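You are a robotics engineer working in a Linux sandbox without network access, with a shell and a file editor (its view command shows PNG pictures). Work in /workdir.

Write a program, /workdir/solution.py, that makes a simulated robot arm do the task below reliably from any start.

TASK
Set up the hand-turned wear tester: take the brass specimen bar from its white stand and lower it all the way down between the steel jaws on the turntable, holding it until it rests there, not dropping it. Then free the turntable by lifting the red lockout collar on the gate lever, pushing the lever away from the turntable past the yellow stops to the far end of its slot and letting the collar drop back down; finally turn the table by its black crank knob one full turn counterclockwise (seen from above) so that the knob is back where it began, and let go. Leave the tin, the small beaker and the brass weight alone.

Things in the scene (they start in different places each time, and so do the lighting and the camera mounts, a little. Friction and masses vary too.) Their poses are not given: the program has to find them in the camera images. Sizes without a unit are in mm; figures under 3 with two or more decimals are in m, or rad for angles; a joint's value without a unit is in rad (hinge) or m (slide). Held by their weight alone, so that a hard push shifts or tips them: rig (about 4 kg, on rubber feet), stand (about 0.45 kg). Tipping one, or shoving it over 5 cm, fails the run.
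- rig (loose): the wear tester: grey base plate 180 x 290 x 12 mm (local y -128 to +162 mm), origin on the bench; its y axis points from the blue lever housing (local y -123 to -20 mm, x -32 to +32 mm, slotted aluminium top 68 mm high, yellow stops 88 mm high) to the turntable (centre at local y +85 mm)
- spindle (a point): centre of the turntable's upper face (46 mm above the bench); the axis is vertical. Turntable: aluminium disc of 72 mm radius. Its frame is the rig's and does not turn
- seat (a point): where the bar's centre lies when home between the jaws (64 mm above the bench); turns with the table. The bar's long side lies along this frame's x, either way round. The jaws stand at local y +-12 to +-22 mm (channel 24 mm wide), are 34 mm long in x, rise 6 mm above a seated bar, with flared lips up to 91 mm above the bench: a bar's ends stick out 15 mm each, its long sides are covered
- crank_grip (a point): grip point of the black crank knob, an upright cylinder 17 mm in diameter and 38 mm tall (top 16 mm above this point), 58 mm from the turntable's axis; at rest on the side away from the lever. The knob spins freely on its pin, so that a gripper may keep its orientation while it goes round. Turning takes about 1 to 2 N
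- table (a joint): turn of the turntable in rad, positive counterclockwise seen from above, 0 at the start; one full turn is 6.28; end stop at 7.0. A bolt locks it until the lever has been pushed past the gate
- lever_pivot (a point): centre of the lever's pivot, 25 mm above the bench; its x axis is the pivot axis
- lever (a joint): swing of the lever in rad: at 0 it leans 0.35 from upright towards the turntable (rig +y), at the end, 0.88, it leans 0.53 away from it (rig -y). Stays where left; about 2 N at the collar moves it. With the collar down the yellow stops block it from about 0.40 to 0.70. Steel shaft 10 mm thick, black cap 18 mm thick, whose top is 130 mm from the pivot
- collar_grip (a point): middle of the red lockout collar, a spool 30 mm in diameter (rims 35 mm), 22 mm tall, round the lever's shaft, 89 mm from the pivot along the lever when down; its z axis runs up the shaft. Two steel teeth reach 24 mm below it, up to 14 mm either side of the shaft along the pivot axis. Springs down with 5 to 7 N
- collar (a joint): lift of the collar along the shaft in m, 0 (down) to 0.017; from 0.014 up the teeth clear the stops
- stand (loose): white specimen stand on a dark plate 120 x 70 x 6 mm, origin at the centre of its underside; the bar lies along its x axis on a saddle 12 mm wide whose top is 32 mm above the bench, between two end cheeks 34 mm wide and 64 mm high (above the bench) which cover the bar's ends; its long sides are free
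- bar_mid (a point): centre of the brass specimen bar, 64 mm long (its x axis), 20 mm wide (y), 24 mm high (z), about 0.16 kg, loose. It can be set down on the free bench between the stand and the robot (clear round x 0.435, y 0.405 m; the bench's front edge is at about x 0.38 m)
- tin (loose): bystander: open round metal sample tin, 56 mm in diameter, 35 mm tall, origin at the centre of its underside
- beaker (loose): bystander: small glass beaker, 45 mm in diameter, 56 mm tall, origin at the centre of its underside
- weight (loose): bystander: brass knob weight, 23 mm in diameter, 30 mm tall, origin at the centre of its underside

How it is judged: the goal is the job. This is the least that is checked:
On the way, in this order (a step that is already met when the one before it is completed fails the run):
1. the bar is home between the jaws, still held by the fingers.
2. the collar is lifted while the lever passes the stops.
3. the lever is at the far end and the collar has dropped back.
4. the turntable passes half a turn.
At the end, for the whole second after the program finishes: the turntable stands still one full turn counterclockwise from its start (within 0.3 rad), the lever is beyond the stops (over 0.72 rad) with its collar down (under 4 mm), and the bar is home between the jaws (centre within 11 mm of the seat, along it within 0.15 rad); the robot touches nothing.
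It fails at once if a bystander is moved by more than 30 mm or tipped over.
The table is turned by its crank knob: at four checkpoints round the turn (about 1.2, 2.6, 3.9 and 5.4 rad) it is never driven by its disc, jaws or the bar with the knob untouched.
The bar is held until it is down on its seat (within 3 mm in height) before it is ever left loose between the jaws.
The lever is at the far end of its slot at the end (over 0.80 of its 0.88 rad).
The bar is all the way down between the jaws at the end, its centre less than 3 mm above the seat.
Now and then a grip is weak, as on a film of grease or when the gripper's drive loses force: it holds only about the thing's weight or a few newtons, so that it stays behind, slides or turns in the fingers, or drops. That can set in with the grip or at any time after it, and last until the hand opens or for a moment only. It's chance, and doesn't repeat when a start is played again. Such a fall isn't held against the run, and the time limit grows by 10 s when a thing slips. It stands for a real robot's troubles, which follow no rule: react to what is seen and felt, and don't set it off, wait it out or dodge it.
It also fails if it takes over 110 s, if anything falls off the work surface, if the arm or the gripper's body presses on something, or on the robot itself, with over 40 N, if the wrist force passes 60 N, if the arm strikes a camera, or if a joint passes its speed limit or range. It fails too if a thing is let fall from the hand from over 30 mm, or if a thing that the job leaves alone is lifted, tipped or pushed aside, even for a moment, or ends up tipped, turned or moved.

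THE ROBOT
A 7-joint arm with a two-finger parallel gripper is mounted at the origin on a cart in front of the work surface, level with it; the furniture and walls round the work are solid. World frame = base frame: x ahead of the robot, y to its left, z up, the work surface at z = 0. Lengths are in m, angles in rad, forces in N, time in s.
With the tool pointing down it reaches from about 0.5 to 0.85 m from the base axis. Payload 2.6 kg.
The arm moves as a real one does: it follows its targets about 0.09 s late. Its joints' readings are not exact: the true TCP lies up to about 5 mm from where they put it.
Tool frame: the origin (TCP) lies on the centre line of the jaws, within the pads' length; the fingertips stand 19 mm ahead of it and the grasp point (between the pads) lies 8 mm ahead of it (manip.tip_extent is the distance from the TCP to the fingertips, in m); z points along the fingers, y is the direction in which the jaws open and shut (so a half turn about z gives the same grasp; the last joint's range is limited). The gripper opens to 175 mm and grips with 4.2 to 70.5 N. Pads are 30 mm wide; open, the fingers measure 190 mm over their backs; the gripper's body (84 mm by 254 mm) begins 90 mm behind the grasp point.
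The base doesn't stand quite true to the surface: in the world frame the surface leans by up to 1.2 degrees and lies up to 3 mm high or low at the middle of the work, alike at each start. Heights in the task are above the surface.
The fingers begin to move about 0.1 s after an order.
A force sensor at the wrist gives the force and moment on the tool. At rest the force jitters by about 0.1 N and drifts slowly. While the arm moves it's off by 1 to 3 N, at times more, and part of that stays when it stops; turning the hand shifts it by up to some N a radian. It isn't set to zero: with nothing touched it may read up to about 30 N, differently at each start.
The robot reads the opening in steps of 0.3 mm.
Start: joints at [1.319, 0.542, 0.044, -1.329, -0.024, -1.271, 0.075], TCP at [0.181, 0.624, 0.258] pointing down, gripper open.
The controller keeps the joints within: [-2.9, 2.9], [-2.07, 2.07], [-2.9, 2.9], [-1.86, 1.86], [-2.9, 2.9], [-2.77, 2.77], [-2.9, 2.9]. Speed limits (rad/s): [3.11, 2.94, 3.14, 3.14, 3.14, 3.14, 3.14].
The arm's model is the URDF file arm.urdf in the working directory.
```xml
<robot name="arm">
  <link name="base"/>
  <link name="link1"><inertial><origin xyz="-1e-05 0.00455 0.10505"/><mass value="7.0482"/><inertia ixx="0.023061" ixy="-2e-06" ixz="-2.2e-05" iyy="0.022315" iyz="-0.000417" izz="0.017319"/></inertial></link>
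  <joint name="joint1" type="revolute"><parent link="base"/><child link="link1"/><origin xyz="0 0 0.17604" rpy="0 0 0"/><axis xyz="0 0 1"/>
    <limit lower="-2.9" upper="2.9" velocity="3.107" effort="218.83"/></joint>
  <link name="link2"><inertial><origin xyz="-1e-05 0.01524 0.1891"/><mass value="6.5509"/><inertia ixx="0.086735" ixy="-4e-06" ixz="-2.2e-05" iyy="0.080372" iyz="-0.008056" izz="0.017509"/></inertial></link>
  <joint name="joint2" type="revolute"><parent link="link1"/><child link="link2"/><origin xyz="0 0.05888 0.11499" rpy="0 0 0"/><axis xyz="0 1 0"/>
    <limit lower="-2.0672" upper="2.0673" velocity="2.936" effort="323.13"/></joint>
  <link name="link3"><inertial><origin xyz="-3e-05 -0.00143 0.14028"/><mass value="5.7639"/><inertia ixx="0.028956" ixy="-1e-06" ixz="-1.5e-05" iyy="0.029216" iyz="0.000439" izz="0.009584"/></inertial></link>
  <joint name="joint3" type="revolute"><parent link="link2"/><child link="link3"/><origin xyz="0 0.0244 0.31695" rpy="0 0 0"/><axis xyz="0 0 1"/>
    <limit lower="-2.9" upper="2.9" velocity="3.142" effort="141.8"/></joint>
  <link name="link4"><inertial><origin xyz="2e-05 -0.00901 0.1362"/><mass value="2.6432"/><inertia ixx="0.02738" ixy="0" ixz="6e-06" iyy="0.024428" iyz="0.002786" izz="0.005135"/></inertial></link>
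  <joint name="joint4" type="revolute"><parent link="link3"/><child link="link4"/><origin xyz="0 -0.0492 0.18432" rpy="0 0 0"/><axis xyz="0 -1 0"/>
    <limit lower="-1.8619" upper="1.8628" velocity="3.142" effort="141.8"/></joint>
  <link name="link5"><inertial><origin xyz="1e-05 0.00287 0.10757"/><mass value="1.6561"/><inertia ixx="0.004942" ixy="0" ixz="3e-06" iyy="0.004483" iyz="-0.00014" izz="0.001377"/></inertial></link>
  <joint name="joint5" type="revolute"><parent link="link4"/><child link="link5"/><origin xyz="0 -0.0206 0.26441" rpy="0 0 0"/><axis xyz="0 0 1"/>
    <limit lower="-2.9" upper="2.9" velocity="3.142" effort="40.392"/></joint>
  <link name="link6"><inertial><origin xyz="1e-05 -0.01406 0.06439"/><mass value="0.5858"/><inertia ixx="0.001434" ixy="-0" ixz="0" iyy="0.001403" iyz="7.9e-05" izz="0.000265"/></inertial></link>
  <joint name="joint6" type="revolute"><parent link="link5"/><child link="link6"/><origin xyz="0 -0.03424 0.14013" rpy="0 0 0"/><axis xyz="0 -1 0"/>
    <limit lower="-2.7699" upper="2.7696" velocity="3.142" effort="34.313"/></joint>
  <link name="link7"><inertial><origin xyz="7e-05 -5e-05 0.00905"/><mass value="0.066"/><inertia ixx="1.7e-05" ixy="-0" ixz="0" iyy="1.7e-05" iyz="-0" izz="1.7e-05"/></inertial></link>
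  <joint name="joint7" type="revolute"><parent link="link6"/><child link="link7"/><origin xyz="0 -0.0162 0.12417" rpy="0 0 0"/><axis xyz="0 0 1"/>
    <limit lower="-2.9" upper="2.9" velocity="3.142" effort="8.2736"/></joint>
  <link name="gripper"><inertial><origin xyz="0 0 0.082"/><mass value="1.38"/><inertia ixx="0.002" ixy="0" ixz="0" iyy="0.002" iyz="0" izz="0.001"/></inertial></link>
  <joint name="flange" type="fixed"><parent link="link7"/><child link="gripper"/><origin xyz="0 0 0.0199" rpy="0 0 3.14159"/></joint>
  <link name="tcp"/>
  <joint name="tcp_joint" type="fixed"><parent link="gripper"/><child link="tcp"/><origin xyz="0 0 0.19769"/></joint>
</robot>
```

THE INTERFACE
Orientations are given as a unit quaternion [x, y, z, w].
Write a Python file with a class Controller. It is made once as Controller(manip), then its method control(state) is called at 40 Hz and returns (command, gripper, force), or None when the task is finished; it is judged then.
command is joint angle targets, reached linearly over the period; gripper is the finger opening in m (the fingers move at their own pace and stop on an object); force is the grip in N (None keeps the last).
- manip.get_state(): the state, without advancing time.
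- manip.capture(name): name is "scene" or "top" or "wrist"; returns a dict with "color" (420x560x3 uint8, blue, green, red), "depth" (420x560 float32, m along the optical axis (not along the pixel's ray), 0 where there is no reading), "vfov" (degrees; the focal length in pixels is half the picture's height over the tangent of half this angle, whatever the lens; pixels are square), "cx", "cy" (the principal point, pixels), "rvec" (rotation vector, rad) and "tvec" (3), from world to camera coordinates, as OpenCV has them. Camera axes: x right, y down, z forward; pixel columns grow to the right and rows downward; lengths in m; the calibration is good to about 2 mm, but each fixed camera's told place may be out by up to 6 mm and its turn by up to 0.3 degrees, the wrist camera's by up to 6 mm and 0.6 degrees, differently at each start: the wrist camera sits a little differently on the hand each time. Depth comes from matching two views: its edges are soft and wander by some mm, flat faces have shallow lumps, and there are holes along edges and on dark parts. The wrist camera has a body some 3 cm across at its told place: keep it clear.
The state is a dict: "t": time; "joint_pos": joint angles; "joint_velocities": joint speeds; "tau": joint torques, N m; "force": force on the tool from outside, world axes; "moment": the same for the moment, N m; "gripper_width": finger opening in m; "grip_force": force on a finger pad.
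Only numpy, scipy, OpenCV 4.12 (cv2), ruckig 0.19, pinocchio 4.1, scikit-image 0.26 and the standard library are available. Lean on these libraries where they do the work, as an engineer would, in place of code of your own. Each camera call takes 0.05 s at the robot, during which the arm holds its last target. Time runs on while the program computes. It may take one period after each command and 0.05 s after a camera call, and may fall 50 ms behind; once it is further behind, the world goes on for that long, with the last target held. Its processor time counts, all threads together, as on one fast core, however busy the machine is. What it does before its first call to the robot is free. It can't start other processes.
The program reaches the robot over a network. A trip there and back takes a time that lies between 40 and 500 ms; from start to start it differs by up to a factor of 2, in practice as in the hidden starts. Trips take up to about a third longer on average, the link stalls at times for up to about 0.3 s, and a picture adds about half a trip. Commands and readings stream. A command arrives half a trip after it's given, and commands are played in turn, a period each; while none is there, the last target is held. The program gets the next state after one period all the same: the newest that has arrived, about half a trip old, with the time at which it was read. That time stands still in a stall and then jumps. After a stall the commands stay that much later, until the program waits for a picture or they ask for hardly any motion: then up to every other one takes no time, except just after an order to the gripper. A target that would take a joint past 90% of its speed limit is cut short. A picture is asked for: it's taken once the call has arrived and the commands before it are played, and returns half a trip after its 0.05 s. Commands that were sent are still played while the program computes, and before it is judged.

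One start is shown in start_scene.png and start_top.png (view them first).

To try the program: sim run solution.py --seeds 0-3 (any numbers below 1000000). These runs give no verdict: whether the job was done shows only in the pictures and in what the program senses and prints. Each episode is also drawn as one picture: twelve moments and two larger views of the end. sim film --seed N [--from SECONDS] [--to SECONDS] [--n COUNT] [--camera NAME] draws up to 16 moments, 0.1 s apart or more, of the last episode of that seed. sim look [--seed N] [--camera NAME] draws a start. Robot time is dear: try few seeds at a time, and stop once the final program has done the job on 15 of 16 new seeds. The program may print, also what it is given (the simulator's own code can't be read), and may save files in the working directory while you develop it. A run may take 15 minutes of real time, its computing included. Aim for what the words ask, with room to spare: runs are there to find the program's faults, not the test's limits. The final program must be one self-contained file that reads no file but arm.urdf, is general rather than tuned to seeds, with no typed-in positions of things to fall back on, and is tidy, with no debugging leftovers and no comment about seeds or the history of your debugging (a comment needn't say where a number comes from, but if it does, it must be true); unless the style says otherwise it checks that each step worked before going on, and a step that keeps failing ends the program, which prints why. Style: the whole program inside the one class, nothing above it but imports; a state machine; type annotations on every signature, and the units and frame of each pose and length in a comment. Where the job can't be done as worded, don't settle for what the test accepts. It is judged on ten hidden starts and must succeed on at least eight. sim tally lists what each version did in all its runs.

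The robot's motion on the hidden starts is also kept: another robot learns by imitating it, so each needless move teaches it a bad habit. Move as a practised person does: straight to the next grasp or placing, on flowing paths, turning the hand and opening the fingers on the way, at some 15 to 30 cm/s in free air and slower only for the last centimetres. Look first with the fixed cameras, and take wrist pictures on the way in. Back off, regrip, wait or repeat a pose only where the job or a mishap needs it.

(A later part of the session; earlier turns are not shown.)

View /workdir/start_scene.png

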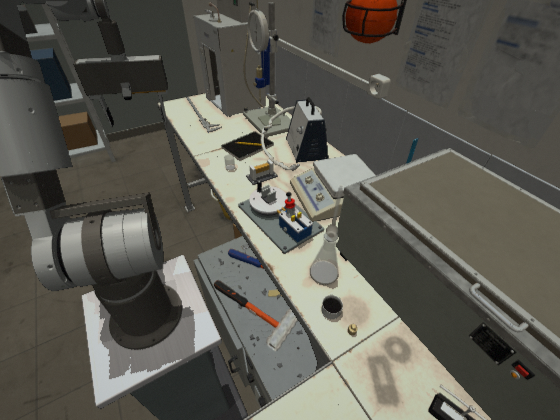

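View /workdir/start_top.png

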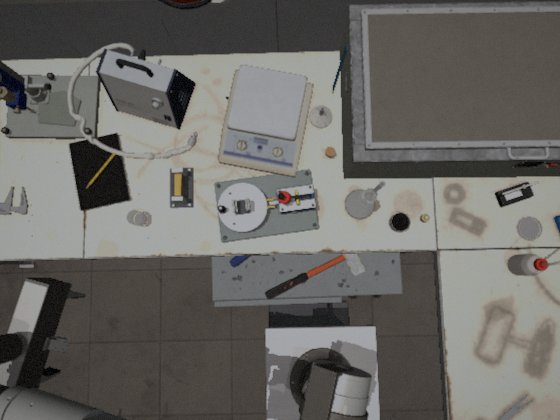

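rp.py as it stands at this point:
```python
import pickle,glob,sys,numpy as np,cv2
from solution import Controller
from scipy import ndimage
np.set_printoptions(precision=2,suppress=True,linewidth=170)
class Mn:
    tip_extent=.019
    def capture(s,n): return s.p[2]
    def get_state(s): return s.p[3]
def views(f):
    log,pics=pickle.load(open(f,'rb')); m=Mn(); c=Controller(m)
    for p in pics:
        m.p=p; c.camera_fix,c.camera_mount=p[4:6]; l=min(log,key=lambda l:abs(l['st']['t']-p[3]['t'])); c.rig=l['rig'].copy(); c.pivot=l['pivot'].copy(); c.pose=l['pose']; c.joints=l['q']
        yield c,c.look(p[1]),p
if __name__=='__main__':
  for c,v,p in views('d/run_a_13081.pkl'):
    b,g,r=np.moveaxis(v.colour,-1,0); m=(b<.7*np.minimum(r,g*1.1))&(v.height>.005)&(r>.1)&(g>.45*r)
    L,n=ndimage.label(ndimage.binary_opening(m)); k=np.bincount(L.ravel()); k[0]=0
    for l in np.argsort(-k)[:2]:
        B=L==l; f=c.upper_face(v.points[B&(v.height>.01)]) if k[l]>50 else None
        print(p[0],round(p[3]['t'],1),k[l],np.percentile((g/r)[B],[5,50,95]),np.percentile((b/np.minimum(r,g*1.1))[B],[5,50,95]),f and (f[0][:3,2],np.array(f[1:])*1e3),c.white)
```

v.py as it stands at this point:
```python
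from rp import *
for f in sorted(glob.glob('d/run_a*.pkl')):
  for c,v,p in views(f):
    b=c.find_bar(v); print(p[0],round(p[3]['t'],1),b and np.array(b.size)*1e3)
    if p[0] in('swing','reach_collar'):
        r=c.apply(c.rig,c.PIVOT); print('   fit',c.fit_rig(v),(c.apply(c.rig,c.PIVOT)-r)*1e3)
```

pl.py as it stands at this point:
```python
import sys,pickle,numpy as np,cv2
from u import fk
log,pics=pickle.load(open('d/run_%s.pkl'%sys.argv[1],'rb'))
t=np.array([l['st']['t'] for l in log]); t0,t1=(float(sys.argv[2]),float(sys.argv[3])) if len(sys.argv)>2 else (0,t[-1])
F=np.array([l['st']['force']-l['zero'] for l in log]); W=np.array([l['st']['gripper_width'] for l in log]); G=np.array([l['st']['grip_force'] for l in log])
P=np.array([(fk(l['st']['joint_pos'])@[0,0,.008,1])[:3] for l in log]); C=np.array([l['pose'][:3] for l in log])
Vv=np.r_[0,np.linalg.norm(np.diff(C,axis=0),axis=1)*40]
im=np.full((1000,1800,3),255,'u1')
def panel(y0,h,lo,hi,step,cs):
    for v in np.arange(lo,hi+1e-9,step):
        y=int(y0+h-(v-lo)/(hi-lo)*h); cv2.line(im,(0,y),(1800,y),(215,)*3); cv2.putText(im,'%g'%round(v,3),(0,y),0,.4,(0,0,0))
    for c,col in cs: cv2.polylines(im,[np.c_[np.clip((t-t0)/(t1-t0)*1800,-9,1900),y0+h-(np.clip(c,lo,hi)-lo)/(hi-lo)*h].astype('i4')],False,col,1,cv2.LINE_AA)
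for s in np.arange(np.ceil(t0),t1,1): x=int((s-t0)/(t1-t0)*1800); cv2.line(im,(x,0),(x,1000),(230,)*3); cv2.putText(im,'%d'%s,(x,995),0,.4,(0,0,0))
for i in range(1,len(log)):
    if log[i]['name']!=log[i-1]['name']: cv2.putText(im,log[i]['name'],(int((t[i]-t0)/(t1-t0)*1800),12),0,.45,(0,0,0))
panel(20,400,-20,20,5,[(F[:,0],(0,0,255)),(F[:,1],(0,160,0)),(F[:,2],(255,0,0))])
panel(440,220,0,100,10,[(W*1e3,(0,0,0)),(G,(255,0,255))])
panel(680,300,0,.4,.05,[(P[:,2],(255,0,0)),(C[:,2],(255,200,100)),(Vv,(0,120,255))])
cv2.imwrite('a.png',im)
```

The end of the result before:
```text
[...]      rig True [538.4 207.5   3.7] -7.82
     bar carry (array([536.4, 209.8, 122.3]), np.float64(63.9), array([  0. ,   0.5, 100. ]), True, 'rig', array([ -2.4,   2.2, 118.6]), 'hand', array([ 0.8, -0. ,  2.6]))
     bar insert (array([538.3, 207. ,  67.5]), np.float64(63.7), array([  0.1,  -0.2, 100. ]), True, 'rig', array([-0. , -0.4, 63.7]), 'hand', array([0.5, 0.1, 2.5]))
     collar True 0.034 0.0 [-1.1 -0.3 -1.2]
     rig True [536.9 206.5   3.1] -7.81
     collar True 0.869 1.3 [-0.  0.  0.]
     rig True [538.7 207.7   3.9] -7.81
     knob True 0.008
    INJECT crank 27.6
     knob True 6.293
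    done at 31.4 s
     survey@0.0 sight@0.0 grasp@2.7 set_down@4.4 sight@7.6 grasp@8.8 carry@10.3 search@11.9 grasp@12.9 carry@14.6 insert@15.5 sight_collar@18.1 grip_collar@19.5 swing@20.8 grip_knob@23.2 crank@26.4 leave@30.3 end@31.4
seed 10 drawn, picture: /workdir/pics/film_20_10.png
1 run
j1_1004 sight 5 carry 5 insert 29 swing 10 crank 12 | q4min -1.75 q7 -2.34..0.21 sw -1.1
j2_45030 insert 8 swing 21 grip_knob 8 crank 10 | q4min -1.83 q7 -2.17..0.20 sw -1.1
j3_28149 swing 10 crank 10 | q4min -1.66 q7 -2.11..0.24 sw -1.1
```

```bash
cd /workdir; cat > v.py <<'E'
from rp import *
for f in sorted(glob.glob('d/run_[abij]*.pkl')):
  log,_=pickle.load(open(f,'rb')); sw=[l for l in log if l['name']=='swing']; F=np.array([l['st']['force']-l['zero'] for l in sw[-25:]])
  out=''
  for c,v,p in views(f):
    if p[0] in('swing','sight_collar','reach_collar'):
        c.pivot=sw[0]['pivot'].copy(); c.fit_collar(v,False); col=c.pivot+(c.COLLAR_RADIUS+c.lift)*c.shaft(c.lever)
        out+=' | %.3f hand %s'%(c.lever,c.apply(np.linalg.inv(v.hand),col)*1e3)
        r=c.apply(c.rig,c.PIVOT); c.fit_rig(v); out+=' dpiv %s'%((c.apply(c.rig,c.PIVOT)-r)@c.rig[:3,:3]*1e3)[1:]
  print(f[6:-4],'Fy %.1f'%F[:,1].max(),out)
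E
python v.py; python pl.py j1_1004 23 28
```

View /workdir/a.png

```text
a_13081 Fy 3.9  | 0.110 hand [-9.48 -1.32 41.8 ] dpiv [ 0.58 -1.37] | 0.879 hand [ 0.22 -0.47 -3.29] dpiv [-1.07  0.01]
a_44086 Fy 4.8  | 0.041 hand [-4.55 -1.48 38.37] dpiv [ 0.98 -1.77] | 0.876 hand [-0.03 -0.09 -4.17] dpiv [-0.99  0.51]
b_100008 Fy 6.2  | 0.062 hand [-6.51 -1.07 34.16] dpiv [ 0.58 -1.22] | 0.880 hand [ 0.08  0.68 -3.98] dpiv [-0.74 -0.  ]
b_20101 Fy 6.3  | 0.118 hand [-10.53  -0.7   37.12] dpiv [ 1.1  -1.36] | 0.880 hand [-0.29 -0.53 -4.21] dpiv [-1.24  0.08]
b_3031 Fy 8.9  | 0.127 hand [-11.48  -1.31  37.39] dpiv [ 0.01 -1.38] | 0.883 hand [-0.6  -0.55 -4.5 ] dpiv [-1.67  0.34]
b_40000 Fy 5.6  | 0.054 hand [-6.13 -1.31 33.66] dpiv [ 0.64 -1.09] | 0.866 hand [ 0.49 -0.81 -4.42] dpiv [-0.96  0.09]
i1_45114 Fy 3.9  | 0.067 hand [-6.62 -1.91 35.22] dpiv [ 0.57 -1.6 ] | 0.344 hand [9.72 0.07 8.9 ] dpiv [ 0.36 -0.74] | 0.862 hand [ 2.22 -0.56 -2.21] dpiv [-1.52 -0.02]
i2_24080 Fy 12.0  | 0.058 hand [-6.24 -1.24 34.15] dpiv [ 0.52 -1.53] | 0.757 hand [10.58  0.05 -6.67] dpiv [-0.98  0.13] | 0.880 hand [ 0.88 -0.38 -3.77] dpiv [-1.13  0.08]
i3_1004 Fy 3.2  | 0.011 hand [-2.89 -0.99 32.11] dpiv [ 0.79 -1.8 ] | 0.852 hand [ 3.28 -0.4  -2.18] dpiv [-0.96 -0.  ]
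j1_1004 Fy 4.8  | 0.011 hand [-1.99 -1.85 32.72] dpiv [ 0.52 -1.87] | 0.855 hand [ 3.51 -0.13 -2.41] dpiv [-1.06  0.06]
j2_45030 Fy 9.8  | 0.037 hand [-3.74 -1.46 33.  ] dpiv [ 4.3  -1.52] | 0.409 hand [36.58  0.55 -1.23] dpiv [-0.29  0.27] | 0.882 hand [ 1.86  0.03 -1.71] dpiv [-0.74  0.38]
j3_28149 Fy 3.0  | 0.034 hand [-3.3  -1.34 33.63] dpiv [ 0.71 -1.67] | 0.869 hand [ 2.07 -0.15 -1.9 ] dpiv [-1.13 -0.15]
```

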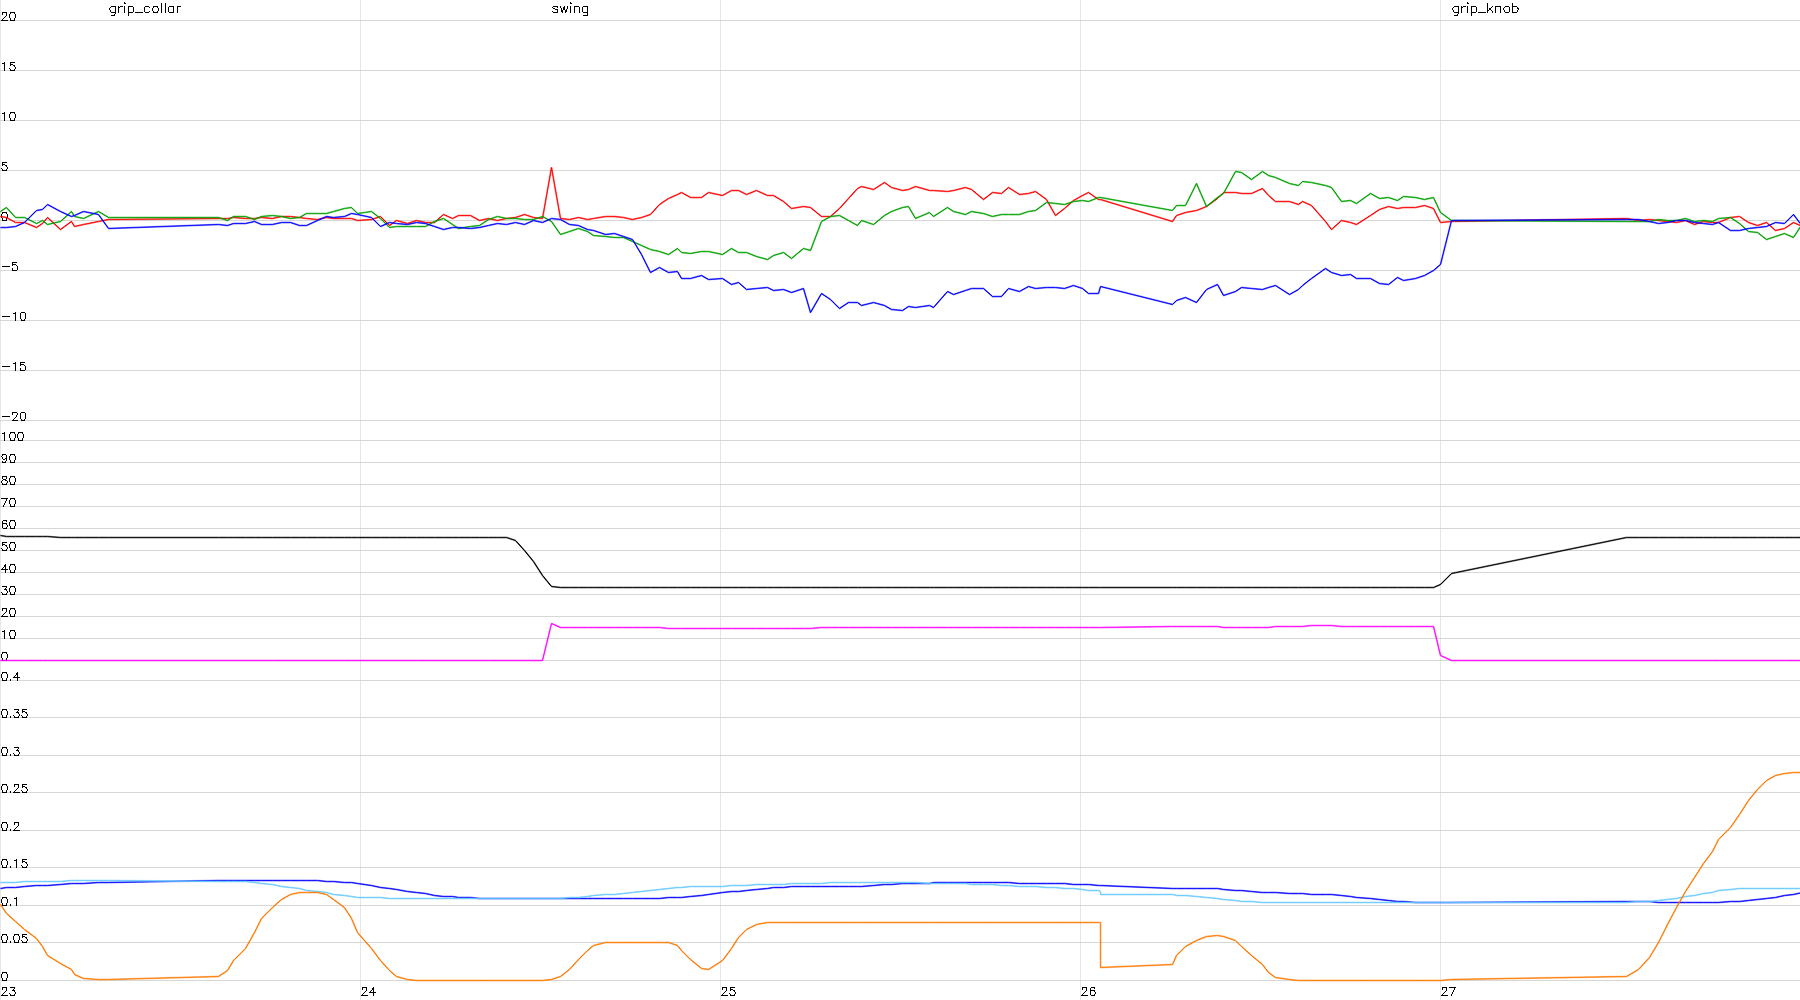

